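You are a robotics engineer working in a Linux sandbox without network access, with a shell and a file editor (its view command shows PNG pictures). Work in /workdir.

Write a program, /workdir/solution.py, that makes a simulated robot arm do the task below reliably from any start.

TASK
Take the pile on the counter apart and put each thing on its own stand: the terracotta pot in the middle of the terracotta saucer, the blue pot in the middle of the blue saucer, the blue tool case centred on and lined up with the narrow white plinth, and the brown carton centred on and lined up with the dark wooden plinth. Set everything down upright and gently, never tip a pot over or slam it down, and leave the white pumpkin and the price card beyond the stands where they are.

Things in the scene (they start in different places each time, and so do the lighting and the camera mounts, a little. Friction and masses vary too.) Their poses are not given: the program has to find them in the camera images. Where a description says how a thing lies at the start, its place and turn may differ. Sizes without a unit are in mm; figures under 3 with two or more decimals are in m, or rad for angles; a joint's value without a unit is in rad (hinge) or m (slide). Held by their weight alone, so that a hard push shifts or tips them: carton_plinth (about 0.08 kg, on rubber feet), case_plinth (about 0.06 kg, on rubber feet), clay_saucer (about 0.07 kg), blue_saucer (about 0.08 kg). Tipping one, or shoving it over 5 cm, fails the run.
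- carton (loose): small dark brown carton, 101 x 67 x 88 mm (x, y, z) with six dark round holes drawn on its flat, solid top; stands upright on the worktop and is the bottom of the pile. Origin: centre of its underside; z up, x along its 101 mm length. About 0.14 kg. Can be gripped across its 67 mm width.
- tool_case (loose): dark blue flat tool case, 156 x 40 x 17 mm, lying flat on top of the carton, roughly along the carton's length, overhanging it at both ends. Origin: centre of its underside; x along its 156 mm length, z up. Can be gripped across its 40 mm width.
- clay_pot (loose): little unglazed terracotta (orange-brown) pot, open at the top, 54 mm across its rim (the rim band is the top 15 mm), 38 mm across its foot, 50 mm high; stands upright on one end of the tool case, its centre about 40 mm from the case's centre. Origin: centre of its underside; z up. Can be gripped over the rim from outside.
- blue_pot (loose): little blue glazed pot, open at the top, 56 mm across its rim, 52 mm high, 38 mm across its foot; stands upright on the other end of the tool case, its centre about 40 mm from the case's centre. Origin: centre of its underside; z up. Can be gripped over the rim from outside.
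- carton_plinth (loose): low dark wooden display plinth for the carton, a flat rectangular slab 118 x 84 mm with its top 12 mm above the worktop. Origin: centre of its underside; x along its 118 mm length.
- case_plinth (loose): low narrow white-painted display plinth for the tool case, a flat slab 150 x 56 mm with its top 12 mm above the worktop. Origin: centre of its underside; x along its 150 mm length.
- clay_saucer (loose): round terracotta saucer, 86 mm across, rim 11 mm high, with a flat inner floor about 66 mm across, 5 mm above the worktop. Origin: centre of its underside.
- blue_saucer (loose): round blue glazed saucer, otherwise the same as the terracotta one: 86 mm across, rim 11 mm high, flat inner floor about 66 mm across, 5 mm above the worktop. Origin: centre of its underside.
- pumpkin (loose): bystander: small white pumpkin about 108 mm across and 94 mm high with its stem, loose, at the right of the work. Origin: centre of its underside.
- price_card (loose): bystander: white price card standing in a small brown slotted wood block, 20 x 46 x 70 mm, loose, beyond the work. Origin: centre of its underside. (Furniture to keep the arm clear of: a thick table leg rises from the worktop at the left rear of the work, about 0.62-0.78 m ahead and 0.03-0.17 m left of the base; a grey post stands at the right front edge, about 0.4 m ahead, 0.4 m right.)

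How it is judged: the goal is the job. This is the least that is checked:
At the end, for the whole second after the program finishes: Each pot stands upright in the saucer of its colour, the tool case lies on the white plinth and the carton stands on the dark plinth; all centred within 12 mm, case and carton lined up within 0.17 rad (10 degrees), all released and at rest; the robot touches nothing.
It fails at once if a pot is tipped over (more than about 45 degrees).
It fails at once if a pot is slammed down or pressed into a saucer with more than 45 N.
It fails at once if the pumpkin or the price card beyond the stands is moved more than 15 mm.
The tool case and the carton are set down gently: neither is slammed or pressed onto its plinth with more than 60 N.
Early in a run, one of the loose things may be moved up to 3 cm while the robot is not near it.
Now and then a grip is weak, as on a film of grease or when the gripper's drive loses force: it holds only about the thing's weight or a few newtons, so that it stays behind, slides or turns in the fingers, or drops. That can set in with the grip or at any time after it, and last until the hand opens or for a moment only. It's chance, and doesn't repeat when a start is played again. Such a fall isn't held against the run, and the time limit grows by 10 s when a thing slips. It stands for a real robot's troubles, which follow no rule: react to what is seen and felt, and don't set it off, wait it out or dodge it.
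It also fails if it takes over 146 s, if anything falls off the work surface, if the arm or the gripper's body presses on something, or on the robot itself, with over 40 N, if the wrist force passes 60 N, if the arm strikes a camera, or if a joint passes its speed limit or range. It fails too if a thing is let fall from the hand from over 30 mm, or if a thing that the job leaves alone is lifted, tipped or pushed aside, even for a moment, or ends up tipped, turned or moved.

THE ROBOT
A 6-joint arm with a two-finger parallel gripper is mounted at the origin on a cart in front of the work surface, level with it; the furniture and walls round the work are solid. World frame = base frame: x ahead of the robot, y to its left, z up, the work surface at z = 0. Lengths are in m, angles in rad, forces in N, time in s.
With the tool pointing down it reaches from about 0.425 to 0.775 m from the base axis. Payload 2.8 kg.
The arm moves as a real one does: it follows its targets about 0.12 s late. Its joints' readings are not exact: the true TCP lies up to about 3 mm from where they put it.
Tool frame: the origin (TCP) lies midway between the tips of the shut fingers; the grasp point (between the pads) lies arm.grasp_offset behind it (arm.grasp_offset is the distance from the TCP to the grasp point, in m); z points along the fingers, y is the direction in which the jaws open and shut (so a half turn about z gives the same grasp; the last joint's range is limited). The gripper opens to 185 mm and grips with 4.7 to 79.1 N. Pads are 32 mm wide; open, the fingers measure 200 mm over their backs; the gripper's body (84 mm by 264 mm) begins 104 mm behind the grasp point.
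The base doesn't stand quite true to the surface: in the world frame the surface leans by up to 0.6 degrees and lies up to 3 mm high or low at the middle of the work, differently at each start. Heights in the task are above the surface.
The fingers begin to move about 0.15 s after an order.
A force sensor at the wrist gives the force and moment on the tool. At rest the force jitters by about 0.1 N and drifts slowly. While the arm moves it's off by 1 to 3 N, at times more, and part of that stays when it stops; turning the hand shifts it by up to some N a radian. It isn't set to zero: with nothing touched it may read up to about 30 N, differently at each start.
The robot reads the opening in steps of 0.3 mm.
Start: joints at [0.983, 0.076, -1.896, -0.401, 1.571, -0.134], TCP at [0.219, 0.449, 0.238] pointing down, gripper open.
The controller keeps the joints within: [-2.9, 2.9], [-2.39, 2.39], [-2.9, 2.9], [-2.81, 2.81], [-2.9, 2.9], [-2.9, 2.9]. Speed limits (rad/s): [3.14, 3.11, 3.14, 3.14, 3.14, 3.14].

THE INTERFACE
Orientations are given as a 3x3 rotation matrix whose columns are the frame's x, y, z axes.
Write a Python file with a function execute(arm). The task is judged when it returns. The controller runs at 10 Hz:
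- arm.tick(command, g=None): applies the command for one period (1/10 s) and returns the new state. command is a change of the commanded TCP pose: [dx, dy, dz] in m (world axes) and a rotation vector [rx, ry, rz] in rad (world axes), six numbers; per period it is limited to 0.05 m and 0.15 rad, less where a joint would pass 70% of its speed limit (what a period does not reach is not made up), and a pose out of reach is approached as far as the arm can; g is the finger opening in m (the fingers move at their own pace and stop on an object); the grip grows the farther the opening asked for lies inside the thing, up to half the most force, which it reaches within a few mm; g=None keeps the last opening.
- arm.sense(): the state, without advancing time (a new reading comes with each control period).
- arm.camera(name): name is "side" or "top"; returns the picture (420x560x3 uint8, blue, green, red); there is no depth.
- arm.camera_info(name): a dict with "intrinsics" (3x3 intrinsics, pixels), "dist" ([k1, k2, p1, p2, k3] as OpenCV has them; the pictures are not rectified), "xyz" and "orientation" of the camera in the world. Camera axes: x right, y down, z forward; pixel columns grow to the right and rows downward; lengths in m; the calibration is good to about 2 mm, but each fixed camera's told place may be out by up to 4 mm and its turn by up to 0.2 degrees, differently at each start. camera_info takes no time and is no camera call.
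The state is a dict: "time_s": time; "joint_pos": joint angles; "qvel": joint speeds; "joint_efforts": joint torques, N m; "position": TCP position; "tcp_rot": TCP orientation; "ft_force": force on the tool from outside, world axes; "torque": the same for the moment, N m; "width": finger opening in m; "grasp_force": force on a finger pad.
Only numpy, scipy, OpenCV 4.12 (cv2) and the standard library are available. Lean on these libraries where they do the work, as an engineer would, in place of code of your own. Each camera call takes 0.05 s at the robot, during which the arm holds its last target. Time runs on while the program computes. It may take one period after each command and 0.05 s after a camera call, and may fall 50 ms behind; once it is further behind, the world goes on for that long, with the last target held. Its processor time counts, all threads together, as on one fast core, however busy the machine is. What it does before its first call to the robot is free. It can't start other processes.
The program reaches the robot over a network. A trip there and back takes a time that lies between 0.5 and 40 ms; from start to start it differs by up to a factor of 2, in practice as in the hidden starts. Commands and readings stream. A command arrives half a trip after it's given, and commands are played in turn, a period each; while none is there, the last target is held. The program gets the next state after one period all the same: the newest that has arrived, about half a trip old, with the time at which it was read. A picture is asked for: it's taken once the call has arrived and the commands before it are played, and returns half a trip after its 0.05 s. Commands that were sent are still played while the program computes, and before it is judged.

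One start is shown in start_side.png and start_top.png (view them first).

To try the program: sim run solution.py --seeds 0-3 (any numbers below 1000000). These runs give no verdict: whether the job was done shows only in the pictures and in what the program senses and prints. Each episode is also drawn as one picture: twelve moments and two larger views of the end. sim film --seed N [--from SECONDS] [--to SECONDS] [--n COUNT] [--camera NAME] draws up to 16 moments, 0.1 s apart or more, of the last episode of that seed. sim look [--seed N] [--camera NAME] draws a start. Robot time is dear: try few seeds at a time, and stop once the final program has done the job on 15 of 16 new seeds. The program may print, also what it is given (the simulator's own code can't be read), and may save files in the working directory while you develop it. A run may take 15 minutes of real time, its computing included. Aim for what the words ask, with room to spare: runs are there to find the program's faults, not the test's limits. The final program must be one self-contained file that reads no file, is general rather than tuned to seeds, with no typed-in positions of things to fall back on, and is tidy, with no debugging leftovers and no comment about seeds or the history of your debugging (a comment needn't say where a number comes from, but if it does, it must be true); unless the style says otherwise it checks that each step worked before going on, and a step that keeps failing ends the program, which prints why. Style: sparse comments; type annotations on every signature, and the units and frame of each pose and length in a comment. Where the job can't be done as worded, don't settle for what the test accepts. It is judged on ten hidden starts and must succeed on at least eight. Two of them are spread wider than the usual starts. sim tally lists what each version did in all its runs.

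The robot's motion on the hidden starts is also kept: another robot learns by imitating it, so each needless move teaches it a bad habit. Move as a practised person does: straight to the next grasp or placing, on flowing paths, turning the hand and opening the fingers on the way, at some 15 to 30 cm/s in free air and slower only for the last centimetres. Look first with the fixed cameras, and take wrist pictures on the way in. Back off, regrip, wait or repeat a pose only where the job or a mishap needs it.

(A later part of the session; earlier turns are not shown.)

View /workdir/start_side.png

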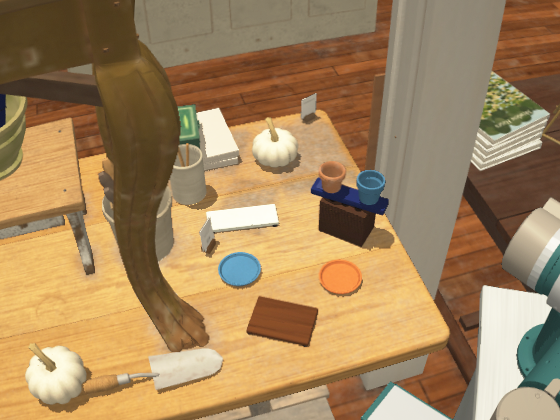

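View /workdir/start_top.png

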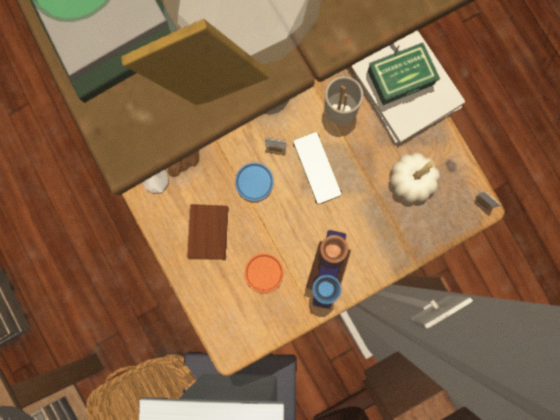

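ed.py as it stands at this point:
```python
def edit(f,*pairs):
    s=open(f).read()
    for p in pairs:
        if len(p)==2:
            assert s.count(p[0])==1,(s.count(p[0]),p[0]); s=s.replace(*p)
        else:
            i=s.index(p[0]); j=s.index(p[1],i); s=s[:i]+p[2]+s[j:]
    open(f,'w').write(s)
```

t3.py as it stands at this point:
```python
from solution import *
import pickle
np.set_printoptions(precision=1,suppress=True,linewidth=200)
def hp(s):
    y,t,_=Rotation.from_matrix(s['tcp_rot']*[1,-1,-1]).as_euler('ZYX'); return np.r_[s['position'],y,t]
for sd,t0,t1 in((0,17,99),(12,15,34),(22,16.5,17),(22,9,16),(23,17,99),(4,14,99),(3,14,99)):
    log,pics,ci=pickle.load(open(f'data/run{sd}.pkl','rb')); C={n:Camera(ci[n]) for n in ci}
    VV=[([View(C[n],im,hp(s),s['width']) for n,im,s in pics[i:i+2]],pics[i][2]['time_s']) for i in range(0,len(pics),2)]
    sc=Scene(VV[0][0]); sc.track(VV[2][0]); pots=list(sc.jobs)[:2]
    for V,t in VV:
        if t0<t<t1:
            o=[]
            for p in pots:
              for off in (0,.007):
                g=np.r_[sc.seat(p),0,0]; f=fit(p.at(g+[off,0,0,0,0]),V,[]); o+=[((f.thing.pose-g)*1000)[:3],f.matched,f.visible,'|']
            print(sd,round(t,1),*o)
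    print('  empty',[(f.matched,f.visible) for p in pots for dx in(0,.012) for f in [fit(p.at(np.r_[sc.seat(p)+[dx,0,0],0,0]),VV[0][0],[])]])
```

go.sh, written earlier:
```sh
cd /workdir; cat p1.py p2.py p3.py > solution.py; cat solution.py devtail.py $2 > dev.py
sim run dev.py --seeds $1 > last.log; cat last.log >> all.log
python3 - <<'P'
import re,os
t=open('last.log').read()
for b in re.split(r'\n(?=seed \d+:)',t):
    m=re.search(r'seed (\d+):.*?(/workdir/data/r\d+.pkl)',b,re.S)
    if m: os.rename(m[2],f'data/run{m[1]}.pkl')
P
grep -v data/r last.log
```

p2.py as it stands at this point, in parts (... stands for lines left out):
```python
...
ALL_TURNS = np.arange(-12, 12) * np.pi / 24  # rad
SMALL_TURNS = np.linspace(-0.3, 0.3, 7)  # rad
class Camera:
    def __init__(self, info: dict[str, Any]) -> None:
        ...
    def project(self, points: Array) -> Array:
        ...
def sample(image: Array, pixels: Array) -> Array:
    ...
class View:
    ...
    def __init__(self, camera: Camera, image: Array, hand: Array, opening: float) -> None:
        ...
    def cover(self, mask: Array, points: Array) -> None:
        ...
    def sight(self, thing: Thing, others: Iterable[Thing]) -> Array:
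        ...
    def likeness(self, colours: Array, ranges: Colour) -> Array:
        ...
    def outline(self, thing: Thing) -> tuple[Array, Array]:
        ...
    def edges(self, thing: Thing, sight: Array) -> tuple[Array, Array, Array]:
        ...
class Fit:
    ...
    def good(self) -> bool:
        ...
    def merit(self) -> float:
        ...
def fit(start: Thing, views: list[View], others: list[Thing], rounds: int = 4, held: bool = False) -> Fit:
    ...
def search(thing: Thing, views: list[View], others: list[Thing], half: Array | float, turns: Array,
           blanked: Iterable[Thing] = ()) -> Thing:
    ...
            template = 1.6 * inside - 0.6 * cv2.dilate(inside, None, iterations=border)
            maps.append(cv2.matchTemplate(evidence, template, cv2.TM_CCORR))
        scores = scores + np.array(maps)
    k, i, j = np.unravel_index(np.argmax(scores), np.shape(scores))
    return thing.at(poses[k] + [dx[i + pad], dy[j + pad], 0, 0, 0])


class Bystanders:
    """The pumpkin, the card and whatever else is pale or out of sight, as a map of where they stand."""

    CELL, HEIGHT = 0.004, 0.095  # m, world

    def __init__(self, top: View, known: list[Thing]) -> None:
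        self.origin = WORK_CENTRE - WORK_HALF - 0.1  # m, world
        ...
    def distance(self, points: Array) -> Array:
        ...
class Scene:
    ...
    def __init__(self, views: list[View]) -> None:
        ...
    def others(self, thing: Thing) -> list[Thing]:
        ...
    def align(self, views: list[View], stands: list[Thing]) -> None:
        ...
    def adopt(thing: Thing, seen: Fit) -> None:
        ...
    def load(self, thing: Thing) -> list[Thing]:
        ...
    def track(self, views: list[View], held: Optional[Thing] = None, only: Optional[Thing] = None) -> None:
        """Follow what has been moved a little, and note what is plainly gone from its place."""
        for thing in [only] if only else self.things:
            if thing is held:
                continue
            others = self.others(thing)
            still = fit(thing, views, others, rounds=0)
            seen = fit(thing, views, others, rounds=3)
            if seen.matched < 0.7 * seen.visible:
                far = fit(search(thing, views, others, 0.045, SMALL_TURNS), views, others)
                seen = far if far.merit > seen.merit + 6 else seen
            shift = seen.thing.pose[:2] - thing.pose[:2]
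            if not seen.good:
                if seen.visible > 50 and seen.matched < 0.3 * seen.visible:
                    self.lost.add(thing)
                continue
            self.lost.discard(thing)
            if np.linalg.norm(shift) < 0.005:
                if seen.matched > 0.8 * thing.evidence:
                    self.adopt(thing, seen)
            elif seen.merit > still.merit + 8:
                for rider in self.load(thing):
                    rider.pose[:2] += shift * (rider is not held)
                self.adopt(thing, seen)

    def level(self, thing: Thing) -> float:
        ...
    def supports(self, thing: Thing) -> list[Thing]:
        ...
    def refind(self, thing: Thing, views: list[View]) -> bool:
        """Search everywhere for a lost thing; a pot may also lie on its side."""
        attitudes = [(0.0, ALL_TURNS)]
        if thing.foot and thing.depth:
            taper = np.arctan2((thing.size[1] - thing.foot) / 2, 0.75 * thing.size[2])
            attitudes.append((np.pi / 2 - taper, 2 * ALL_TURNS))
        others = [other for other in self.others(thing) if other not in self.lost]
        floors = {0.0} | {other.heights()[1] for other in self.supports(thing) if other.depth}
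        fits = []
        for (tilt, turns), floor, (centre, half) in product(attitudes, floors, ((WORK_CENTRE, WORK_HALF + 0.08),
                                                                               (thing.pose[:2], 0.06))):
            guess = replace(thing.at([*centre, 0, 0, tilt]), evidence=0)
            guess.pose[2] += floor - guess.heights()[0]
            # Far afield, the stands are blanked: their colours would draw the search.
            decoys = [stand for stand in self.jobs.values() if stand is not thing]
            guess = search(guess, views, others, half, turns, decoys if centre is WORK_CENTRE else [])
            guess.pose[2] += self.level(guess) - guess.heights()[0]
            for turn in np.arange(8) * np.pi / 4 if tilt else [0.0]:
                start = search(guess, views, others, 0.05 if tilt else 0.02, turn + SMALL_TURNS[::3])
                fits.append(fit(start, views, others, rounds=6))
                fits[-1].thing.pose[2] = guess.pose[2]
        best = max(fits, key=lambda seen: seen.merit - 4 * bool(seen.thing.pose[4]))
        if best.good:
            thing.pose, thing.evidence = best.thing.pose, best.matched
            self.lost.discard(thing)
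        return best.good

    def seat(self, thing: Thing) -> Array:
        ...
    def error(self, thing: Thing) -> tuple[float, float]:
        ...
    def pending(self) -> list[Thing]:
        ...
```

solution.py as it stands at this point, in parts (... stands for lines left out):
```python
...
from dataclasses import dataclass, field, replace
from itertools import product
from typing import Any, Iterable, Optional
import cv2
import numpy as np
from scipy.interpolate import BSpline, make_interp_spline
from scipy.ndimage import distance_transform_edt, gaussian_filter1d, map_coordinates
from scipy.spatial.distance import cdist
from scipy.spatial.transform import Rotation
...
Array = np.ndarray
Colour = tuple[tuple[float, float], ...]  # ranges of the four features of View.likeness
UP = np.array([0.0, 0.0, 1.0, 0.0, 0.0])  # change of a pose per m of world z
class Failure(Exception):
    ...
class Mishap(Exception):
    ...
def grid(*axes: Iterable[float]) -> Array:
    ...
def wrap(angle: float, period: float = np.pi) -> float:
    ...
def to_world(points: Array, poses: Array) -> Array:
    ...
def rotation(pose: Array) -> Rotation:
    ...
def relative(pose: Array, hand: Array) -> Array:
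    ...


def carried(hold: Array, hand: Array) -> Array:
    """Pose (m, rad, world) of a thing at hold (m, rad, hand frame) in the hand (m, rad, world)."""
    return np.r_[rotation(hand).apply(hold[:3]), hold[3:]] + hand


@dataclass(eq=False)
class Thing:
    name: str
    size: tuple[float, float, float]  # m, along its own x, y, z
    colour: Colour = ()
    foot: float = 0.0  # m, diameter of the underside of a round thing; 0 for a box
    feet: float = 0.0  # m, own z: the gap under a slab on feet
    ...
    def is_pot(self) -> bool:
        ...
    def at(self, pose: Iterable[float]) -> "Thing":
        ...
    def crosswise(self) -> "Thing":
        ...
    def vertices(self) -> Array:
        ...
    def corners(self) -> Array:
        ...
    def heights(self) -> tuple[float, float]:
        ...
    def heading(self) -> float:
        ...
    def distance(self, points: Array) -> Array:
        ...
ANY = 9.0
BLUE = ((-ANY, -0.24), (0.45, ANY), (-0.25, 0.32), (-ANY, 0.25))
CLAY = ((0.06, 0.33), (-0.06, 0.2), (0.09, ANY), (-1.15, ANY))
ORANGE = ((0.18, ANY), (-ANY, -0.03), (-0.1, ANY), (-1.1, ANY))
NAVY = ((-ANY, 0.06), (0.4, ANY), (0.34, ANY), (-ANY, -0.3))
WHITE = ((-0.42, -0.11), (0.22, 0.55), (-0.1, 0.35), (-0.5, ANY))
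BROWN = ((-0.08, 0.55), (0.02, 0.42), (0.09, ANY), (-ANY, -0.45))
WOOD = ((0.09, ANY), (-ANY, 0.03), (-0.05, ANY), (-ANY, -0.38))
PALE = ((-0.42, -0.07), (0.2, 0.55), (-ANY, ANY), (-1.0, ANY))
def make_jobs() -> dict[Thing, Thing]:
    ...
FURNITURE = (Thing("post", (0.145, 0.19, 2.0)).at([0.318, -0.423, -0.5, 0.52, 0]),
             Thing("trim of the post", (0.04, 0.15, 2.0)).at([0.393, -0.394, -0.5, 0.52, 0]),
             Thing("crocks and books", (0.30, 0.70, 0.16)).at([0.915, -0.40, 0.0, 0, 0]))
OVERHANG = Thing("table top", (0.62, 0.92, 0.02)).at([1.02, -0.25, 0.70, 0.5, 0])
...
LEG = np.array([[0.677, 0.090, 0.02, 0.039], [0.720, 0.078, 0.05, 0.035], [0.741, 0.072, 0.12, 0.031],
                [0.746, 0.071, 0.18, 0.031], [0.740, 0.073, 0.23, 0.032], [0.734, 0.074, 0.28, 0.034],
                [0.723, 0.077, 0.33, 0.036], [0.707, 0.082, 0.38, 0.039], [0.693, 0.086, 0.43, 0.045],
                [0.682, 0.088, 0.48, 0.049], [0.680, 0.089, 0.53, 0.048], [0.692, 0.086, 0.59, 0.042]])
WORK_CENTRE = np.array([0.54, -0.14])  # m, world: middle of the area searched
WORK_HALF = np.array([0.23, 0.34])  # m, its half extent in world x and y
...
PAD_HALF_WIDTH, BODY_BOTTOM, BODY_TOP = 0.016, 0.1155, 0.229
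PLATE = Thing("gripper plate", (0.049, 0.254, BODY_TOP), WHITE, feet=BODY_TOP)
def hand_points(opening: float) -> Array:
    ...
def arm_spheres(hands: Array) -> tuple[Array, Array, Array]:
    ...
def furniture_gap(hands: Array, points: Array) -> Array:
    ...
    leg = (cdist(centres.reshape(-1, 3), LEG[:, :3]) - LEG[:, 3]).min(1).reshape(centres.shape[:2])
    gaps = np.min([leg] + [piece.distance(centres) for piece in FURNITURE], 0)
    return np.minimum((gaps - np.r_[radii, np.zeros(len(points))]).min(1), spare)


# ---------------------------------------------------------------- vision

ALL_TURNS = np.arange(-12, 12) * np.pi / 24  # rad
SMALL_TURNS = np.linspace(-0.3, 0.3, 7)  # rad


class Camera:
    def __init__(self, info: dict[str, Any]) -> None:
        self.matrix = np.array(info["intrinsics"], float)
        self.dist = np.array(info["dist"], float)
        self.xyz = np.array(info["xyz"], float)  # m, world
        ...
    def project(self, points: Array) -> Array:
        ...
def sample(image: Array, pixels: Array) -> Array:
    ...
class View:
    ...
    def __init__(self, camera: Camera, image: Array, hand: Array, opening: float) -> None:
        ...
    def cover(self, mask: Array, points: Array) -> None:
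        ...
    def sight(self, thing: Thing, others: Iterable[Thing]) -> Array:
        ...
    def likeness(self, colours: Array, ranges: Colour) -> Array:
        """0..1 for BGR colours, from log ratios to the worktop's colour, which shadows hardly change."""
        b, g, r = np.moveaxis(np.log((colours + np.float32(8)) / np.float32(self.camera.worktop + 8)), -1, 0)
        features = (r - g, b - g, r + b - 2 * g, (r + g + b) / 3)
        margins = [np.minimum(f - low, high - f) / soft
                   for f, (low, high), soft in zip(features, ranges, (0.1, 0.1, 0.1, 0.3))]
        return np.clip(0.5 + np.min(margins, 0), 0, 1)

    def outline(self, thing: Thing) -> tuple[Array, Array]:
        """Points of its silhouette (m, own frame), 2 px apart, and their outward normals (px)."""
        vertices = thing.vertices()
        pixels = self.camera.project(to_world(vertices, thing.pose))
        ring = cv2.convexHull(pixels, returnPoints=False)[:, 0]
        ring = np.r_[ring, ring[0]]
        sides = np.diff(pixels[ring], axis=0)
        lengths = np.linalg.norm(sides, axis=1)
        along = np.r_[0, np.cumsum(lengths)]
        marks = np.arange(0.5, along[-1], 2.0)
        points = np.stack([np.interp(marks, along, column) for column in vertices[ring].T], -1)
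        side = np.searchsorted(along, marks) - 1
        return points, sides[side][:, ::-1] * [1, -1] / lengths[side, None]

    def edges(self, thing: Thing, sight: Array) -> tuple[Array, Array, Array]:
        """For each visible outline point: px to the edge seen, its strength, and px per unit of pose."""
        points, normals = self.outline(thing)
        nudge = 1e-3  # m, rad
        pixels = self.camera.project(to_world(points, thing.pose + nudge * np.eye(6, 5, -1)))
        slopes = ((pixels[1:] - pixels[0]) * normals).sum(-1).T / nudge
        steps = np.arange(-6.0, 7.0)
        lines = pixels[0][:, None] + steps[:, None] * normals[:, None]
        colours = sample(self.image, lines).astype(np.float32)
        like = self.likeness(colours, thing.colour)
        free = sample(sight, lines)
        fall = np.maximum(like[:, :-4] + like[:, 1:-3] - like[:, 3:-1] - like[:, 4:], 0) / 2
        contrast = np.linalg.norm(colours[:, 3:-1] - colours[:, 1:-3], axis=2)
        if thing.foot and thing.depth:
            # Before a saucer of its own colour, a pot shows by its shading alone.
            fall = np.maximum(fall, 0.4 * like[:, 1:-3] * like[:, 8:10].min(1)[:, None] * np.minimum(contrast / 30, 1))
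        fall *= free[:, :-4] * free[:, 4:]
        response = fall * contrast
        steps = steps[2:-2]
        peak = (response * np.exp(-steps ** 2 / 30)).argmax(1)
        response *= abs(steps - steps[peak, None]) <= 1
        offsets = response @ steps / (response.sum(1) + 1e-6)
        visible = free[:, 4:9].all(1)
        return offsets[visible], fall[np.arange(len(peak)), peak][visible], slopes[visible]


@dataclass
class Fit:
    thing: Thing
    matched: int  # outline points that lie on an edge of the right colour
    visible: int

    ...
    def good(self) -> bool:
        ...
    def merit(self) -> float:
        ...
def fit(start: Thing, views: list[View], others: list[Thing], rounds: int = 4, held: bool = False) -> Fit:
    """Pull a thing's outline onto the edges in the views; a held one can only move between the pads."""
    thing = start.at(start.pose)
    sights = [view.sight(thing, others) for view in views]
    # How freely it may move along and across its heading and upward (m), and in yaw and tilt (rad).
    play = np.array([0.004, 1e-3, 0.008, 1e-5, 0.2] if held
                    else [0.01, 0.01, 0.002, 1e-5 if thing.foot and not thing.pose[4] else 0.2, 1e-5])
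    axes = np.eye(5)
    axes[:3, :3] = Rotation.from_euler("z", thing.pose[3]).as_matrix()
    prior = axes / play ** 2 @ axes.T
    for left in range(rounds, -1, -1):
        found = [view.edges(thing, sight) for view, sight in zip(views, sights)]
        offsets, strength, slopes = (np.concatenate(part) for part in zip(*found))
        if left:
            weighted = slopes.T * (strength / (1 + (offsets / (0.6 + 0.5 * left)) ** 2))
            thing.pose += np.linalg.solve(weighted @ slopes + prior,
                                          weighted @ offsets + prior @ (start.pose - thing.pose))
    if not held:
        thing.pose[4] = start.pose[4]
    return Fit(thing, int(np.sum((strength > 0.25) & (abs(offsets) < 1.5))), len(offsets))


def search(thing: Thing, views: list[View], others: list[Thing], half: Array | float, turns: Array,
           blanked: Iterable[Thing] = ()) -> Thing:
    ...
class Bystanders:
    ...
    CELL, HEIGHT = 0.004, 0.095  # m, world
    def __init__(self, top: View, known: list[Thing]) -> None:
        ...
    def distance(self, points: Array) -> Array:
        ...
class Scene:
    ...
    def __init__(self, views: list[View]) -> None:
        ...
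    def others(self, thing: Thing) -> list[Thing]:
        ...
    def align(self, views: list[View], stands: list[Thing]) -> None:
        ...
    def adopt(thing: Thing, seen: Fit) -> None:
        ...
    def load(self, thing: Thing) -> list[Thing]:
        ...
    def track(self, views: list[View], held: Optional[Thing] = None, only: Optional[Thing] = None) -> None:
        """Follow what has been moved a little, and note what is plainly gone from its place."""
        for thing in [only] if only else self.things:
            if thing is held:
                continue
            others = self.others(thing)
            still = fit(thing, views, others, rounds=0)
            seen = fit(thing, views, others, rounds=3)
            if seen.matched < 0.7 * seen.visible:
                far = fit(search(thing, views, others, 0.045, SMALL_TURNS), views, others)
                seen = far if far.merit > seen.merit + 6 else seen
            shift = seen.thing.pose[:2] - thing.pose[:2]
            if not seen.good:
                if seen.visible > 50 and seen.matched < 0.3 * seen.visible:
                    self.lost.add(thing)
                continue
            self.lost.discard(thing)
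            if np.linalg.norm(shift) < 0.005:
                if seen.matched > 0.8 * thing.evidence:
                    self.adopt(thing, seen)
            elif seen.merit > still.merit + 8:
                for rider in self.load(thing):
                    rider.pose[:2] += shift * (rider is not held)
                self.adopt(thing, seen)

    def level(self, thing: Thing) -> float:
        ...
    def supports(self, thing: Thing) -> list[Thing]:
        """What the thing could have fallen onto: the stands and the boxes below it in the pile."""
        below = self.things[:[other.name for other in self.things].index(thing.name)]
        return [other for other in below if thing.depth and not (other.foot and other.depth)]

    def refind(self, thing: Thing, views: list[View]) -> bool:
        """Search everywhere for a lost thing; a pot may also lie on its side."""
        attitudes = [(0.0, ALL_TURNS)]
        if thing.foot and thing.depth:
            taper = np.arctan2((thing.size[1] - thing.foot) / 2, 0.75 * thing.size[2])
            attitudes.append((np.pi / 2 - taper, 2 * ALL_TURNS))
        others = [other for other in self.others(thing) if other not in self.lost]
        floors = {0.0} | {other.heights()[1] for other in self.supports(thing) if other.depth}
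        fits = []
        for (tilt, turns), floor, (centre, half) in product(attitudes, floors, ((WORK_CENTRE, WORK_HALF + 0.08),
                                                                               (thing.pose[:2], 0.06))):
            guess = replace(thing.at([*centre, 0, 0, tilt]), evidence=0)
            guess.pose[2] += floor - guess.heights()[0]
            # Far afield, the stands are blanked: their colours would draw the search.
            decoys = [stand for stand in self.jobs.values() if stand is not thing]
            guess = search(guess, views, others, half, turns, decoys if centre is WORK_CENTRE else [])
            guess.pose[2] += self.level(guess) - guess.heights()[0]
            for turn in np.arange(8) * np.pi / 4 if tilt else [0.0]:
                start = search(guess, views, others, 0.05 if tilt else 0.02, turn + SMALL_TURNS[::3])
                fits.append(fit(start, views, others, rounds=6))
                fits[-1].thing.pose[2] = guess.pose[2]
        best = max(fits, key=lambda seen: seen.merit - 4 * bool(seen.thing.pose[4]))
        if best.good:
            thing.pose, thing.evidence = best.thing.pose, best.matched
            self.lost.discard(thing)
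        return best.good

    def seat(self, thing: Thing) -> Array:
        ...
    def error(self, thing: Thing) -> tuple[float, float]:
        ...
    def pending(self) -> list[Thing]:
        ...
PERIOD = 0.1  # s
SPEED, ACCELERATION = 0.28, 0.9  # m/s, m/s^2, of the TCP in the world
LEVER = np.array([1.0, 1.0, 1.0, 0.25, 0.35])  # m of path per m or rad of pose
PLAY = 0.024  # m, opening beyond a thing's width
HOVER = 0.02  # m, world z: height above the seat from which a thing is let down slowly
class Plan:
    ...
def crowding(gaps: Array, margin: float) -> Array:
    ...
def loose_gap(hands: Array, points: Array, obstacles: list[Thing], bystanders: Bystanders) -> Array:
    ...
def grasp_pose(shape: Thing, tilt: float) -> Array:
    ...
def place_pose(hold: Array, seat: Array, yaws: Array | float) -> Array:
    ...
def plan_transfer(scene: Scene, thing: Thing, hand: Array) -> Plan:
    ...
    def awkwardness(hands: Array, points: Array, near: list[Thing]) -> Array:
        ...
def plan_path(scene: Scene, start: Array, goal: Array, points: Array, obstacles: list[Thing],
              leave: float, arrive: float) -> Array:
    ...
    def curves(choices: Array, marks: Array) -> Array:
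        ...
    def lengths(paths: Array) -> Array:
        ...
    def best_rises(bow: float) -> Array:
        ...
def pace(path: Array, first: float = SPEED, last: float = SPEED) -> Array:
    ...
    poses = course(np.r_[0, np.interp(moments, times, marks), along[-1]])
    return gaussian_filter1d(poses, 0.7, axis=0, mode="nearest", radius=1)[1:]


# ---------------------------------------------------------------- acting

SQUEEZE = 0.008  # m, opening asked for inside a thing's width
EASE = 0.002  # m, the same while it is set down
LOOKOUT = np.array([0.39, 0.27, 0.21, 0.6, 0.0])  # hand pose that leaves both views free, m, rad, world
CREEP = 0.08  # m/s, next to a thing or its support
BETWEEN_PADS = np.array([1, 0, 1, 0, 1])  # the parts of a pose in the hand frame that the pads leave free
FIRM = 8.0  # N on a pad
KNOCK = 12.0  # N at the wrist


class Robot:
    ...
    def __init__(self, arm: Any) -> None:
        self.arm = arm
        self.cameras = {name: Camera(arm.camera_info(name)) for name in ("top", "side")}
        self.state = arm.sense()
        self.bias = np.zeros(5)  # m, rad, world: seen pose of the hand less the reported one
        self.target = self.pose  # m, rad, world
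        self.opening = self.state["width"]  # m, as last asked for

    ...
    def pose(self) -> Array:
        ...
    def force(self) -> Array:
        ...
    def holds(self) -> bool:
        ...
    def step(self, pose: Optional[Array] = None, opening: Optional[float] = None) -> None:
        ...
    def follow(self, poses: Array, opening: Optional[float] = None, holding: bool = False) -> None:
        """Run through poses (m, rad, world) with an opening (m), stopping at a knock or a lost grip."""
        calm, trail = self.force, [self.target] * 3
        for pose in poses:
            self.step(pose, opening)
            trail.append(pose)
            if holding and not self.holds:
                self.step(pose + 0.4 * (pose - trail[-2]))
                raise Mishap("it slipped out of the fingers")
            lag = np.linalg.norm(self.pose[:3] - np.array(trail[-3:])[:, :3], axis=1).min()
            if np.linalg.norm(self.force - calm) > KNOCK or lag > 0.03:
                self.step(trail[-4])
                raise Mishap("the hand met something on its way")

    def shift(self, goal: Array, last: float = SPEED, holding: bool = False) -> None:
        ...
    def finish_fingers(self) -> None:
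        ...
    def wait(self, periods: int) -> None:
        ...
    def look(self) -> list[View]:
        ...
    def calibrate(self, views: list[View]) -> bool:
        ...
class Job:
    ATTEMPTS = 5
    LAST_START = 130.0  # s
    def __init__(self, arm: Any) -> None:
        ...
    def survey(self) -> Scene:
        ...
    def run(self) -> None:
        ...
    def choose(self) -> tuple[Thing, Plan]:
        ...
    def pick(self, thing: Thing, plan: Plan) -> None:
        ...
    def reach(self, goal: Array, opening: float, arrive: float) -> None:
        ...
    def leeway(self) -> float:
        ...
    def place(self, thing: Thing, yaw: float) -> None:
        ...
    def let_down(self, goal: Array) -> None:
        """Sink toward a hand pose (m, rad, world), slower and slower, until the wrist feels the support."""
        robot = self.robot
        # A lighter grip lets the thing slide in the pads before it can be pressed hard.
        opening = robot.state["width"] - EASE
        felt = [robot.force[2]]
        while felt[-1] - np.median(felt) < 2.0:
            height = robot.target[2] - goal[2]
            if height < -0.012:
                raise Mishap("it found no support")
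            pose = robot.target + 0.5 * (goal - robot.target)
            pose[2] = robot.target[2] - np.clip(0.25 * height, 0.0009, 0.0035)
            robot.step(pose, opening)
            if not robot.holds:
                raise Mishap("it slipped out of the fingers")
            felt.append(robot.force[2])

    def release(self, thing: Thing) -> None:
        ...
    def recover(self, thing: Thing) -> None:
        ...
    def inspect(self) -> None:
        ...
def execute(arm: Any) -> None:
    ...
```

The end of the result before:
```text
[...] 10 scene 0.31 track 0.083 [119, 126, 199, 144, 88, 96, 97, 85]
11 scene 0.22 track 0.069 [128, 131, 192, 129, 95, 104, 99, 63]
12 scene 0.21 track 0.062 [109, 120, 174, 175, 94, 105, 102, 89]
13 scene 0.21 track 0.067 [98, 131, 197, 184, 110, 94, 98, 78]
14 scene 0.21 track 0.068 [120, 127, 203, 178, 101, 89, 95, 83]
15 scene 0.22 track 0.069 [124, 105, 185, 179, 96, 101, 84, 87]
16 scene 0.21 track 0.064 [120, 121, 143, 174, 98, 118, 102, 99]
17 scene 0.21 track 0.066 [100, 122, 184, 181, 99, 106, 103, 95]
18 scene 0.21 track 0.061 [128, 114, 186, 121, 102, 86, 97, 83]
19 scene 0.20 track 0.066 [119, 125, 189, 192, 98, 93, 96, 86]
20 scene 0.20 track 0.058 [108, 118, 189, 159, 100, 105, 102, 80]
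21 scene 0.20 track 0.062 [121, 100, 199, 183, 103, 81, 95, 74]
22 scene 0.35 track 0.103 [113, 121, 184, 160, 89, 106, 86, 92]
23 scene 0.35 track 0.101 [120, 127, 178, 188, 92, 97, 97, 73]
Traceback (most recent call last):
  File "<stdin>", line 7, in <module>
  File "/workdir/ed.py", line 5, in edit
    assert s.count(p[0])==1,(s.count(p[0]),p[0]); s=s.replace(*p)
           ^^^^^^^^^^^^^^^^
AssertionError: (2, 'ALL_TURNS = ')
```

```bash
cd /workdir; set -e; python3 - <<'E'
from ed import edit
edit('p2.py',
("    def outline(","        pixels = self.camera.project(to_world(vertices",'''    def outline(self, thing: Thing, vertices: Array) -> tuple[Array, Array]:
        """Points round the vertices' silhouette (both m, own frame), 2 px apart, and outward normals (px)."""
'''),
("    def edges(","@dataclass",'''    def edges(self, thing: Thing, sight: Array, mouth: bool) -> tuple[Array, Array, Array]:
        """For each visible point of its silhouette, or of a pot's mouth: px to the edge seen, the
        edge's strength, and how the point moves with the pose (px per m or rad, world)."""
        vertices = thing.vertices()
        if mouth:
            vertices = vertices[vertices[:, 2] == thing.size[2]] * [MOUTH, MOUTH, 1]
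        points, normals = self.outline(thing, vertices)
        nudge = 1e-3  # m, rad
        pixels = self.camera.project(to_world(points, thing.pose + nudge * np.eye(6, 5, -1)))
        slopes = ((pixels[1:] - pixels[0]) * normals).sum(-1).T / nudge
        steps = np.arange(-6.0, 7.0)
        lines = pixels[0][:, None] + steps[:, None] * normals[:, None]
        colours = sample(self.image, lines).astype(np.float32)
        like = self.likeness(colours, thing.colour)
        free = sample(sight, lines)
        visible = free[:, 4:9].all(1)
        if mouth:
            # The lit rim round the shaded inside shows even before a saucer of the same colour.
            light = np.log(colours.sum(2) + 24)
            contrast = np.maximum(light[:, 3:-1] - light[:, 1:-3], 0)
            strength = like[:, 2:-2] * np.minimum(contrast / 0.3, 1)
        else:
            contrast = np.linalg.norm(colours[:, 3:-1] - colours[:, 1:-3], axis=2)
            strength = np.maximum(like[:, :-4] + like[:, 1:-3] - like[:, 3:-1] - like[:, 4:], 0) / 2
            if thing.is_pot:
                visible &= like[:, 4:9].min(1) < 0.6
        strength *= free[:, :-4] * free[:, 4:]
        response = strength * contrast
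        steps = steps[2:-2]
        peak = (response * np.exp(-steps ** 2 / (12 if mouth else 30))).argmax(1)
        response *= abs(steps - steps[peak, None]) <= 1
        offsets = response @ steps / (response.sum(1) + 1e-6)
        return offsets[visible], strength[np.arange(len(peak)), peak][visible], slopes[visible]


'''),
("\nALL_TURNS = ","\nMOUTH = 0.85  # inner over outer diameter of a pot's rim\nALL_TURNS = "),
("[view.edges(thing, sight) for view, sight in zip(views, sights)]","[view.edges(thing, sight, mouth) for view, sight in zip(views, sights)\n                 for mouth in {False, thing.is_pot and abs(start.pose[4]) < 0.5}]"),
("not (other.foot and other.depth)","not other.is_pot"),
("        if thing.foot and thing.depth:\n            taper","        if thing.is_pot:\n            taper"),
("            if np.linalg.norm(shift) < 0.005:","                for rider",'''            if np.linalg.norm((seen.thing.corners() - thing.corners())[:, :2], axis=1).max() < 0.006:
                if seen.matched > 0.8 * thing.evidence:
                    self.adopt(thing, seen)
            elif seen.merit > max(still.merit + 8, 12):
'''))
edit('p3.py',
("        calm, trail = self.force, [self.target] * 3\n","        trail = [self.target] * 3\n        if not holding:\n            self.calm = self.force\n"),
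("self.force - calm) > KNOCK or lag > 0.03:\n                self.step(trail[-4])","self.force - self.calm) > KNOCK * (2 if len(trail) < 8 and holding else 1) or lag > 0.03:\n                self.step(self.pose + 0.3 * (trail[-4] - self.pose))"),
("        self.opening = self.state[","        self.calm = self.force  # N, world axes: the wrist's reading with nothing touched\n        self.opening = self.state["),
("""        # A lighter grip lets the thing slide in the pads before it can be pressed hard.
        opening = robot.state["width"] - EASE
""",""),("robot.step(pose, opening)\n            if not robot","robot.step(pose)\n            if not robot"),
("EASE = 0.002  # m, the same while it is set down\n",""),("0.0009, 0.0035","0.0008, 0.0035"))
E
cat p1.py p2.py p3.py > solution.py; python3 t3.py;  OMP_NUM_THREADS=1 python3 tp.py | grep -v '^   '
```

```text
0 19.1 [ 1.1 -1.7 -1.4] 156 160 | [ 1.3 -1.8 -1.5] 153 160 | [ 2.3 -2.   0.1] 32 46 | [ 3.5 -2.4  0.1] 40 47 |
0 21.4 [ 0.7 -2.2  0. ] 17 22 | [ 2.8 -2.6  0.1] 20 25 | [ 1.9 -2.  -3.2] 82 98 | [ 2.4 -2.9 -3.9] 83 100 |
0 22.5 [ 1.  -1.8  0. ] 13 19 | [ 1.3 -1.9  0. ] 13 19 | [ 1.8 -1.9 -3.1] 79 98 | [ 2.3 -2.6 -3.7] 83 100 |
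0 25.5 [ 0.7 -1.6 -1.6] 109 134 | [ 0.7 -1.6 -1.6] 111 134 | [ 2.1 -1.7  0.1] 33 45 | [ 3.5 -2.3  0.1] 38 48 |
0 28.6 [ 1.2 -3.  -3. ] 129 140 | [ 1.2 -2.9 -2.9] 129 140 | [ 1.8 -1.9 -3.1] 81 97 | [ 2.3 -2.6 -3.6] 84 100 |
0 30.6 [ 1.1 -2.9 -2.6] 134 144 | [ 1.2 -2.9 -2.7] 131 144 | [ 1.6 -1.7 -2.9] 79 96 | [ 2.4 -2.5 -3.5] 84 100 |
0 31.8 [ 1.1 -2.8 -2.8] 129 137 | [ 1.3 -2.9 -2.9] 126 137 | [ 1.6 -1.7 -2.8] 79 96 | [ 2.3 -2.5 -3.5] 84 100 |
  empty [(0, 160), (4, 160), (28, 105), (33, 108)]
12 17.4 [ 0.  -1.4 -0.5] 63 65 | [ 0.2 -1.2 -0.5] 62 64 | [ 1.  -2.  -0.3] 34 35 | [ 1.4 -1.9 -0.2] 35 35 |
12 20.4 [ 0.3 -1.4 -1.7] 145 159 | [ 0.4 -1.5 -1.6] 145 159 | [ 0.8 -2.2 -1.5] 80 84 | [ 1.1 -2.1 -1.5] 80 83 |
12 22.0 [ 0.3 -1.5 -1.8] 147 159 | [ 0.4 -1.5 -1.7] 148 159 | [ 0.8 -2.5 -1.8] 79 83 | [ 1.1 -2.3 -1.7] 79 83 |
12 24.4 [ 0.4 -2.1 -2.2] 126 142 | [ 0.5 -2.2 -2.3] 125 142 | [ 2.3 -1.3  0.1] 14 14 | [ 2.5 -1.4  0. ] 13 13 |
12 25.9 [ 0.8 -1.7 -1.6] 120 136 | [ 0.8 -1.8 -1.7] 120 136 | [-6.2  2.9 -0.1] 12 16 | [7. 0. 0.] 0 0 |
12 27.6 [ 0.8 -1.8 -1.6] 125 139 | [ 0.9 -1.6 -1.5] 124 139 | [-5.3 -1.3  0. ] 14 15 | [7. 0. 0.] 0 0 |
12 30.7 [-0.  -0.8 -0.3] 55 57 | [-0.  -0.8 -0.4] 55 57 | [-6.1 -1.5 -1.6] 69 70 | [ 8.9 -0.2 -1.5] 36 94 |
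12 33.5 [ 0.2 -0.9 -1.2] 128 141 | [ 0.4 -0.8 -1. ] 129 141 | [-6.2 -1.7 -0.3] 60 61 | [ 7.5 -1.3 -3.5] 22 77 |
  empty [(3, 151), (4, 159), (33, 111), (29, 112)]
  empty [(20, 145), (22, 146), (29, 114), (29, 115)]
22 11.6 [  2.  -12.4   0. ] 21 146 | [10.5 -7.3  0.1] 22 146 | [ 0.3 -1.6 -0.1] 36 50 | [ 0.3 -1.6 -0.1] 36 50 |
22 14.4 [ 0.2 -2.7 -0.2] 20 38 | [ 0.6  3.1 -0.5] 15 30 | [ 0.7 -0.2 -0.2] 49 79 | [ 0.7 -0.3 -0.2] 49 79 |
  empty [(20, 145), (22, 146), (29, 114), (29, 115)]
23 19.1 [ 2.  -1.1  0.7] 87 141 | [ 2.1 -0.8  0.9] 90 141 | [1.4 2.  1.2] 100 109 | [1.5 2.  1.2] 99 108 |
23 20.8 [ 1.5 -0.9  0.9] 84 140 | [ 1.8 -0.6  1.1] 82 140 | [1.5 1.9 1.1] 99 107 | [1.6 1.8 1. ] 100 107 |
23 21.9 [ 1.5 -0.7  1.1] 81 132 | [ 1.6 -0.6  1.1] 75 132 | [1.5 1.9 1.1] 95 107 | [1.6 1.8 1.1] 96 107 |
23 24.5 [ 1.4 -1.1  0.7] 84 139 | [ 1.7 -0.9  0.9] 86 140 | [1.5 2.  1.2] 100 108 | [1.6 2.  1.1] 100 108 |
23 27.3 [ 1.8 -1.3  0.9] 94 155 | [ 2.2 -1.1  1. ] 92 155 | [1.5 2.  0.9] 95 108 | [1.6 1.9 0.9] 96 108 |
23 28.9 [ 1.6 -1.2  1.1] 94 155 | [ 1.9 -1.2  0.9] 96 155 | [1.5 2.  0.9] 95 107 | [1.6 1.9 0.8] 96 107 |
23 32.0 [ 1.5 -0.9  0.9] 78 135 | [ 1.5 -0.5  1.3] 77 135 | [1.5 2.  1.2] 100 108 | [1.5 2.  1.1] 99 108 |
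23 33.9 [ 1.5 -1.1  0.8] 80 119 | [ 1.7 -1.1  0.9] 79 119 | [1.6 1.5 0.2] 47 63 | [1.7 1.5 0.2] 47 63 |
23 35.8 [ 0.9 -0.4  0. ] 68 121 | [ 1.1 -0.7 -0.2] 70 121 | [1.7 1.7 0.4] 47 62 | [1.9 2.2 0.9] 50 66 |
23 37.0 [ 1.7 -0.5  1.6] 90 132 | [ 1.9 -0.3  1.7] 93 132 | [ 1.6  1.3 -0. ] 47 61 | [ 1.6  1.3 -0.1] 47 61 |
  empty [(3, 155), (4, 155), (19, 119), (19, 120)]
4 15.3 [ 0.9 -3.  -1.9] 103 146 | [ 1.  -3.1 -2. ] 102 146 | [ 1.  -0.5 -1.7] 87 108 | [ 1.5 -0.5 -1.9] 85 111 |
4 17.1 [ 1.2 -1.7 -0.8] 118 162 | [ 1.3 -1.8 -0.9] 116 162 | [ 1.  -0.6 -1.8] 87 109 | [ 1.4 -0.5 -1.8] 85 111 |
4 18.5 [ 1.1 -1.9 -0.6] 120 162 | [ 1.2 -1.9 -0.7] 117 162 | [ 1.  -0.5 -1.7] 86 107 | [ 1.4 -0.6 -1.9] 85 109 |
4 20.5 [ 0.8 -3.5 -2.7] 101 129 | [ 0.9 -3.6 -2.5] 98 129 | [ 1.1 -0.5 -1.7] 85 107 | [ 1.4 -0.4 -1.8] 84 107 |
4 22.2 [ 1.2 -1.1  0.7] 137 149 | [ 1.3 -1.   0.7] 137 149 | [ 0.9 -0.4 -1.8] 61 72 | [ 1.5 -0.5 -2.3] 59 74 |
4 23.7 [ 1.  -1.   0.6] 129 144 | [ 1.  -1.   0.6] 131 144 | [ 0.6 -0.4 -1.7] 71 79 | [ 1.3 -0.5 -2. ] 70 82 |
4 24.9 [ 1.2 -1.6 -0.1] 147 163 | [ 1.2 -1.6 -0.1] 147 163 | [ 1.8 -0.6 -0.1] 42 50 | [ 2.4 -0.5 -0.1] 45 53 |
  empty [(0, 164), (1, 162), (30, 110), (29, 110)]
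3 15.7 [ 1.6 -1.5 -1.2] 129 154 | [ 1.7 -1.5 -1.2] 129 154 | [ 2.7 -0.9 -1.2] 95 95 | [ 2.9 -0.9 -1.2] 95 95 |
3 17.8 [ 2.1 -2.2 -1.7] 86 118 | [ 2.3 -2.2 -1.7] 86 118 | [ 2.7 -1.1 -1.2] 84 84 | [ 2.8 -1.2 -1.2] 84 84 |
3 19.2 [ 2.  -2.1 -1.6] 83 116 | [ 2.4 -2.  -1.7] 87 116 | [ 2.8 -1.3 -1.3] 84 84 | [ 2.9 -1.3 -1.2] 84 84 |
3 21.3 [ 1.7 -1.6 -1.6] 127 154 | [ 1.8 -1.6 -1.5] 126 154 | [ 2.8 -1.  -1.2] 95 95 | [ 3.  -0.9 -1.2] 95 95 |
3 23.6 [ 1.3 -1.7 -2. ] 114 134 | [ 1.4 -1.6 -1.9] 116 135 | [ 2.2 -0.7 -0.1] 22 25 | [ 3.6 -0.4  0.1] 24 26 |
3 24.6 [ 1.5 -1.6 -1.6] 115 144 | [ 1.6 -1.5 -1.7] 119 144 | [ 2.4 -0.7 -0.1] 25 28 | [ 4.6 -0.4  0.2] 26 31 |
3 25.7 [ 0.7 -1.9 -0.5] 67 83 | [ 1.1 -1.7 -0.5] 70 86 | [ 2.9 -0.6 -0.1] 28 32 | [5.4 0.3 0.3] 32 39 |
  empty [(11, 154), (10, 154), (30, 116), (29, 115)]
0 scene 0.38 track 0.105 [126, 117, 199, 180, 105, 97, 135, 147]
1 scene 0.36 track 0.131 [125, 76, 184, 175, 100, 105, 158, 149]
2 scene 0.38 track 0.154 [99, 129, 162, 175, 97, 104, 165, 121]
3 scene 0.26 track 0.084 [120, 123, 182, 194, 99, 99, 168, 148]
4 scene 0.27 track 0.112 [129, 118, 144, 190, 92, 96, 169, 138]
5 scene 0.28 track 0.112 [126, 114, 195, 180, 105, 89, 166, 128]
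6 scene 0.29 track 0.108 [119, 129, 137, 185, 99, 91, 166, 125]
7 scene 0.35 track 0.121 [119, 118, 184, 146, 102, 107, 178, 153]
8 scene 0.35 track 0.115 [120, 121, 183, 191, 98, 98, 162, 137]
9 scene 0.36 track 0.137 [103, 116, 182, 185, 87, 107, 165, 138]
10 scene 0.38 track 0.145 [119, 126, 199, 144, 88, 96, 168, 136]
11 scene 0.29 track 0.158 [128, 131, 192, 129, 90, 104, 153, 93]
12 scene 0.28 track 0.098 [109, 120, 174, 175, 95, 106, 168, 128]
13 scene 0.31 track 0.113 [98, 131, 197, 184, 113, 94, 162, 119]
14 scene 0.27 track 0.081 [120, 127, 203, 178, 102, 90, 153, 123]
15 scene 0.35 track 0.142 [124, 105, 185, 179, 99, 104, 158, 143]
16 scene 0.29 track 0.085 [120, 121, 142, 174, 98, 116, 170, 158]
17 scene 0.38 track 0.131 [100, 122, 184, 181, 99, 105, 170, 131]
18 scene 0.33 track 0.096 [128, 114, 186, 120, 104, 86, 156, 130]
19 scene 0.36 track 0.129 [119, 125, 189, 192, 98, 95, 160, 133]
20 scene 0.31 track 0.095 [108, 118, 189, 159, 100, 105, 161, 126]
21 scene 0.38 track 0.145 [121, 100, 199, 183, 103, 81, 162, 136]
22 scene 0.39 track 0.139 [113, 121, 184, 160, 89, 105, 152, 139]
23 scene 0.33 track 0.123 [120, 127, 178, 188, 92, 97, 154, 109]
```

```bash
cd /workdir; set -e; python3 - <<'E'
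from ed import edit
edit('p2.py',("class Bystanders:",'''def locate(thing: Thing, views: list[View], others: list[Thing], half: float, turns: Array) -> Fit:
    """The best fit within half (m, world x and y) of the thing's pose, yawed by about one of turns (rad)."""
    start = search(thing, views, others, half, turns)
    fits = [fit(start, views, others)]
    if thing.is_pot and not thing.pose[4] and fits[0].matched < 0.6 * fits[0].visible:
        # On a saucer of its own colour the search cannot tell just where a pot stands.
        fits += [fit(start.at(start.pose + [0.016 * np.cos(a), 0.016 * np.sin(a), 0, 0, 0]), views, others)
                 for a in np.arange(6) * np.pi / 3]
    return max(fits, key=lambda seen: seen.merit)


class Bystanders:'''),
("fit(search(thing, views, others, 0.045, SMALL_TURNS), views, others)","locate(thing, views, others, 0.045, SMALL_TURNS)"),
("""                start = search(guess, views, others, 0.05 if tilt else 0.02, turn + SMALL_TURNS[::3])
                fits.append(fit(start, views, others, rounds=6))
""","""                fits.append(locate(guess, views, others, 0.05 if tilt else 0.02, turn + SMALL_TURNS[::3]))
"""))
E
time bash go.sh 30-37
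```

```text
seed 30: ran (38.74 s, 1.62 s of it while the program computed)
  peaks (forces smoothed over 0.04 s; joint_speed as a share of its limit): {'wrist_N': 12.87, 'joint_speed': 0.34}
  printed:
    tool case: it slipped out of the fingers
    tool case: it has shifted in the fingers
    terracotta pot: on its stand, 1.0 mm and 0.00 rad off
    blue pot: on its stand, 1.1 mm and 0.00 rad off
    tool case: on its stand, 7.1 mm and 0.01 rad off
    carton: on its stand, 3.1 mm and 0.01 rad off
    0.0 pick terracotta pot cost 0.1 [ 0.556 -0.046  0.132  0.     0.   ] w 0.054
    3.8 calib True [ 1.3 -1.3  2. ]
    3.8 track [('blue saucer', [-20.0, 21.0, 0.0], 35)] 
    5.4   grip w 52.3 F 39.5 None
    8.7   down [ 0.479  0.023  0.033  0.    -0.003] G 40 dz -0.1 Fmax 7.9
    8.9 pick blue pot cost 0.1 [ 0.635 -0.052  0.134  0.4    0.   ] w 0.056
    11.8   grip w 55.4 F 39.6 None
    14.8   down [ 0.633 -0.18   0.036  0.4   -0.003] G 40 dz 1.3 Fmax 4.5
    15.1 pick tool case cost 3.5 [ 0.596 -0.051  0.097  1.504 -0.3  ] w 0.156
    18.5   grip w 156.0 F 39.6 None
    19.2 RECOVER
    19.7 track [('tool case', [-4.0, 1.0, -3.0], 107)] 
    20.7 pick tool case cost 3.4 [ 0.592 -0.05   0.097  1.491 -0.3  ] w 0.156
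    22.7   grip w 156.0 F 39.6 None
    28.0   down [ 0.588 -0.338  0.02  -1.383 -0.553] G 40 dz 7.5 Fmax 10.6
    28.3 track [('tool case', [-0.0, -4.0, -5.0], 69)] 
    28.3 pick carton cost 2.6 [ 0.598 -0.053  0.054  0.009  0.15 ] w 0.067
    31.9 track [('tool case', [1.0, -3.0, 5.0], 87)] 
    32.2   grip w 65.7 F 39.5 None
    35.7   down [ 0.44  -0.217  0.068 -0.133  0.146] G 40 dz -1.0 Fmax 10.0
seed 31: ran (32.13 s, 1.01 s of it while the program computed)
  peaks (forces smoothed over 0.04 s; joint_speed as a share of its limit): {'wrist_N': 15.32, 'joint_speed': 0.34}
  printed:
    terracotta pot: on its stand, 0.8 mm and 0.00 rad off
    blue pot: on its stand, 2.5 mm and 0.00 rad off
    tool case: on its stand, 1.5 mm and 0.02 rad off
    carton: on its stand, 3.1 mm and 0.00 rad off
    0.0 pick terracotta pot cost 0.1 [ 0.651 -0.176  0.132  0.2    0.   ] w 0.054
    4.2 calib True [ 2.4 -3.  -0.7]
    4.2 track [('terracotta saucer', [10.0, 14.0, 0.0], 58)] 
    5.8   grip w 52.0 F 39.5 None
    9.7   down [ 0.455 -0.216  0.033  0.2   -0.003] G 40 dz -1.4 Fmax 4.8
    10.0 pick blue pot cost 0.0 [ 0.571 -0.188  0.134  0.2    0.   ] w 0.056
    12.7   grip w 54.7 F 39.5 None
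    15.8   down [ 0.628 -0.067  0.036  0.2   -0.003] G 40 dz 1.7 Fmax 6.0
    16.1 pick tool case cost 0.1 [ 0.611 -0.182  0.092  0.139  0.   ] w 0.04
    18.8   grip w 39.3 F 39.5 None
    22.3   down [ 0.463 -0.096  0.017  0.386 -0.003] G 40 dz -1.7 Fmax 6.8
    22.6 pick carton cost 0.1 [ 0.61  -0.182  0.054  0.061  0.   ] w 0.067
    25.4   grip w 65.7 F 39.5 None
    29.1   down [ 0.518  0.031  0.068 -0.093 -0.004] G 40 dz -0.9 Fmax 11.0
    29.4 track [('carton', [1.0, 4.0, 27.0], 56)] 
seed 32: stopped at 25.04 s: the arm or the gripper's body pressed on something with over 40 N (gripper body/arm wrist3 on rococo_table_c5) (25.04 s, 0.84 s of it while the program computed)
  peaks (forces smoothed over 0.04 s; joint_speed as a share of its limit): {'wrist_N': 40.82, 'joint_speed': 0.61}
seed 33: ran (34.13 s, 1.03 s of it while the program computed)
  peaks (forces smoothed over 0.04 s; joint_speed as a share of its limit): {'wrist_N': 11.71, 'joint_speed': 0.28}
  printed:
    terracotta pot: it has shifted in the fingers
    terracotta pot: on its stand, 0.3 mm and 0.00 rad off
    blue pot: on its stand, 2.8 mm and 0.00 rad off
    tool case: on its stand, 3.1 mm and 0.02 rad off
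    carton: on its stand, 1.4 mm and 0.00 rad off
    0.0 pick blue pot cost 0.1 [0.492 0.025 0.134 0.4   0.   ] w 0.056
    3.3 calib True [0.  1.9 2.7]
    3.3 track [('dark plinth', [7.0, 14.0, -2.0], 94)] 
    4.9   grip w 55.7 F 39.5 None
    8.2   down [ 0.413 -0.213  0.035  0.4   -0.003] G 38 dz 1.4 Fmax 4.6
    8.5 pick terracotta pot cost 1.3 [ 0.576  0.008  0.133  0.4   -0.45 ] w 0.054
    11.5 track [('blue pot', [-0.0, -3.0, -0.0], 88)] 
    11.8   grip w 52.0 F 39.5 None
    16.4   down [ 0.698 -0.066  0.042  0.4   -0.381] G 40 dz -5.9 Fmax 3.2
    16.7 pick tool case cost 0.1 [ 0.532  0.014  0.092 -0.268  0.   ] w 0.04
    19.4 track [('terracotta pot', [2.0, -3.0, 0.0], 121)] 
    19.7   grip w 39.3 F 39.6 None
    23.3   down [ 0.627 -0.174  0.018 -0.173 -0.004] G 40 dz -0.7 Fmax 7.0
    23.6 pick carton cost 1.1 [ 0.521  0.019  0.055 -0.25   0.45 ] w 0.067
    27.1   grip w 65.7 F 39.6 None
    31.0   down [ 0.532 -0.303  0.069  0.127  0.447] G 40 dz 0.0 Fmax 8.5
seed 34: ran (33.17 s, 1.05 s of it while the program computed)
  peaks (forces smoothed over 0.04 s; joint_speed as a share of its limit): {'wrist_N': 15.32, 'joint_speed': 0.34}
  printed:
    terracotta pot: on its stand, 2.1 mm and 0.00 rad off
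    blue pot: on its stand, 2.4 mm and 0.00 rad off
    tool case: on its stand, 4.5 mm and 0.01 rad off
    carton: on its stand, 6.3 mm and 0.00 rad off
    0.0 pick blue pot cost 0.3 [ 0.506 -0.215  0.134  0.2    0.15 ] w 0.056
    4.1 calib True [-2.3 -1.1  2.8]
    4.1 track [('white plinth', [-12.0, 13.0, -0.0], 199)] 
    5.7   grip w 54.7 F 39.5 None
    8.9   down [ 0.643 -0.307  0.035  0.2    0.148] G 40 dz 0.2 Fmax 3.0
    9.2 pick terracotta pot cost 1.2 [ 0.423 -0.216  0.133  0.2    0.45 ] w 0.054
    12.4   grip w 52.3 F 39.6 None
    16.1   down [ 0.495 -0.353  0.035  1.2    0.447] G 40 dz -0.1 Fmax 6.6
    16.4 track [('terracotta pot', [1.0, -3.0, 0.0], 29)] 
    16.4 pick tool case cost 0.1 [ 0.468 -0.217  0.092  0.001  0.   ] w 0.04
    19.8   grip w 39.3 F 39.6 None
    23.5   down [ 0.495  0.045  0.018  0.206 -0.004] G 40 dz 0.1 Fmax 11.5
    23.8 pick carton cost 0.1 [ 0.467 -0.215  0.054  0.101  0.   ] w 0.067
    26.8   grip w 65.7 F 39.6 None
    30.1   down [ 0.597 -0.115  0.068  0.344 -0.003] G 40 dz -0.8 Fmax 7.8
    30.4 track [('carton', [1.0, -5.0, 6.0], 78), ('tool case', [1.0, -3.0, 13.0], 108)] 
seed 35: stopped at 22.47 s: the arm or the gripper's body pressed on something with over 40 N (gripper body/arm wrist3 on carton_c0) (22.47 s, 0.89 s of it while the program computed)
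  peaks (forces smoothed over 0.04 s; joint_speed as a share of its limit): {'wrist_N': 44.08, 'joint_speed': 0.39}
  printed:
    tool case: it has shifted in the fingers
seed 36: ran (35.71 s, 1.1 s of it while the program computed)
  peaks (forces smoothed over 0.04 s; joint_speed as a share of its limit): {'wrist_N': 10.9, 'joint_speed': 0.32}
  printed:
    tool case: it slipped out of the fingers
    terracotta pot: on its stand, 2.3 mm and 0.00 rad off
    blue pot: on its stand, 1.2 mm and 0.00 rad off
    tool case: on its stand, 3.2 mm and 0.01 rad off
    carton: on its stand, 2.7 mm and 0.01 rad off
    0.0 pick blue pot cost 0.1 [ 0.512 -0.103  0.134  0.2    0.   ] w 0.056
    3.6 calib True [-0.5 -2.9  1.1]
    3.6 track [('blue saucer', [-16.0, 20.0, -0.0], 76)] 
    5.2   grip w 54.7 F 39.5 None
    8.5   down [ 0.51   0.054  0.035  0.2   -0.003] G 28 dz -0.2 Fmax 3.7
    8.8 pick terracotta pot cost 0.0 [ 0.432 -0.096  0.132  0.2    0.   ] w 0.054
    11.6   grip w 52.0 F 39.6 None
    15.1   down [ 0.608 -0.112  0.034  0.2   -0.004] G 40 dz -0.2 Fmax 4.9
    15.3 pick tool case cost 0.0 [ 0.47  -0.099  0.092 -0.11   0.   ] w 0.04
    18.0   grip w 39.3 F 39.5 None
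    18.7 RECOVER
    19.2 track [('tool case', [-2.0, -3.0, -26.0], 65)] 
    20.2 pick tool case cost 0.0 [ 0.468 -0.101  0.092 -0.125  0.   ] w 0.04
    22.2   grip w 39.3 F 39.5 None
    25.6   down [ 0.592 -0.224  0.018  0.047 -0.005] G 40 dz -0.9 Fmax 5.9
    25.9 pick carton cost 1.0 [ 0.467 -0.101  0.056 -0.072  0.6  ] w 0.067
    29.0   grip w 65.7 F 39.5 None
    32.6   down [ 0.536 -0.345  0.07   0.319  0.597] G 40 dz -0.9 Fmax 7.7
seed 37: ran (34.4 s, 1.01 s of it while the program computed)
  peaks (forces smoothed over 0.04 s; joint_speed as a share of its limit): {'wrist_N': 15.71, 'joint_speed': 0.32}
  printed:
    terracotta pot: on its stand, 1.2 mm and 0.00 rad off
    blue pot: on its stand, 1.0 mm and 0.00 rad off
    tool case: on its stand, 1.3 mm and 0.00 rad off
    carton: on its stand, 1.2 mm and 0.02 rad off
    0.0 pick blue pot cost 0.3 [ 0.6    0.047  0.134  0.2   -0.15 ] w 0.056
    3.5 calib True [ 5.6 -0.5  0.2]
    3.5 track [('blue saucer', [-12.0, -9.0, -0.0], 107)] 
    5.1   grip w 54.4 F 39.5 None
    8.3   down [ 0.526 -0.253  0.036  0.2   -0.154] G 40 dz 3.8 Fmax 4.7
    8.6 pick terracotta pot cost 2.8 [0.516 0.032 0.134 1.6   0.6  ] w 0.054
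    12.8   grip w 52.3 F 39.6 None
    16.4   down [ 0.507 -0.41   0.036  1.2    0.599] G 40 dz 4.8 Fmax 5.3
    16.7 pick tool case cost 0.4 [ 0.557  0.042  0.094  0.089 -0.15 ] w 0.04
    20.8   grip w 39.0 F 39.6 None
    24.9   down [ 0.69  -0.199  0.02   0.221 -0.154] G 40 dz 1.6 Fmax 6.0
    25.2 pick carton cost 0.1 [0.553 0.04  0.054 0.123 0.   ] w 0.067
    28.4   grip w 65.7 F 39.5 None
    31.4   down [ 0.506 -0.121  0.068 -0.162 -0.004] G 40 dz 0.9 Fmax 11.5
seed 30 drawn, picture: /workdir/pics/film_41_30.png
seed 31 drawn, picture: /workdir/pics/film_41_31.png
seed 32 drawn, picture: /workdir/pics/film_41_32.png
seed 33 drawn, picture: /workdir/pics/film_41_33.png
seed 34 drawn, picture: /workdir/pics/film_41_34.png
seed 35 drawn, picture: /workdir/pics/film_41_35.png
seed 36 drawn, picture: /workdir/pics/film_41_36.png
seed 37 drawn, picture: /workdir/pics/film_41_37.png
8 run

real	4m43.766s
user	0m0.061s
sys	0m0.041s
```

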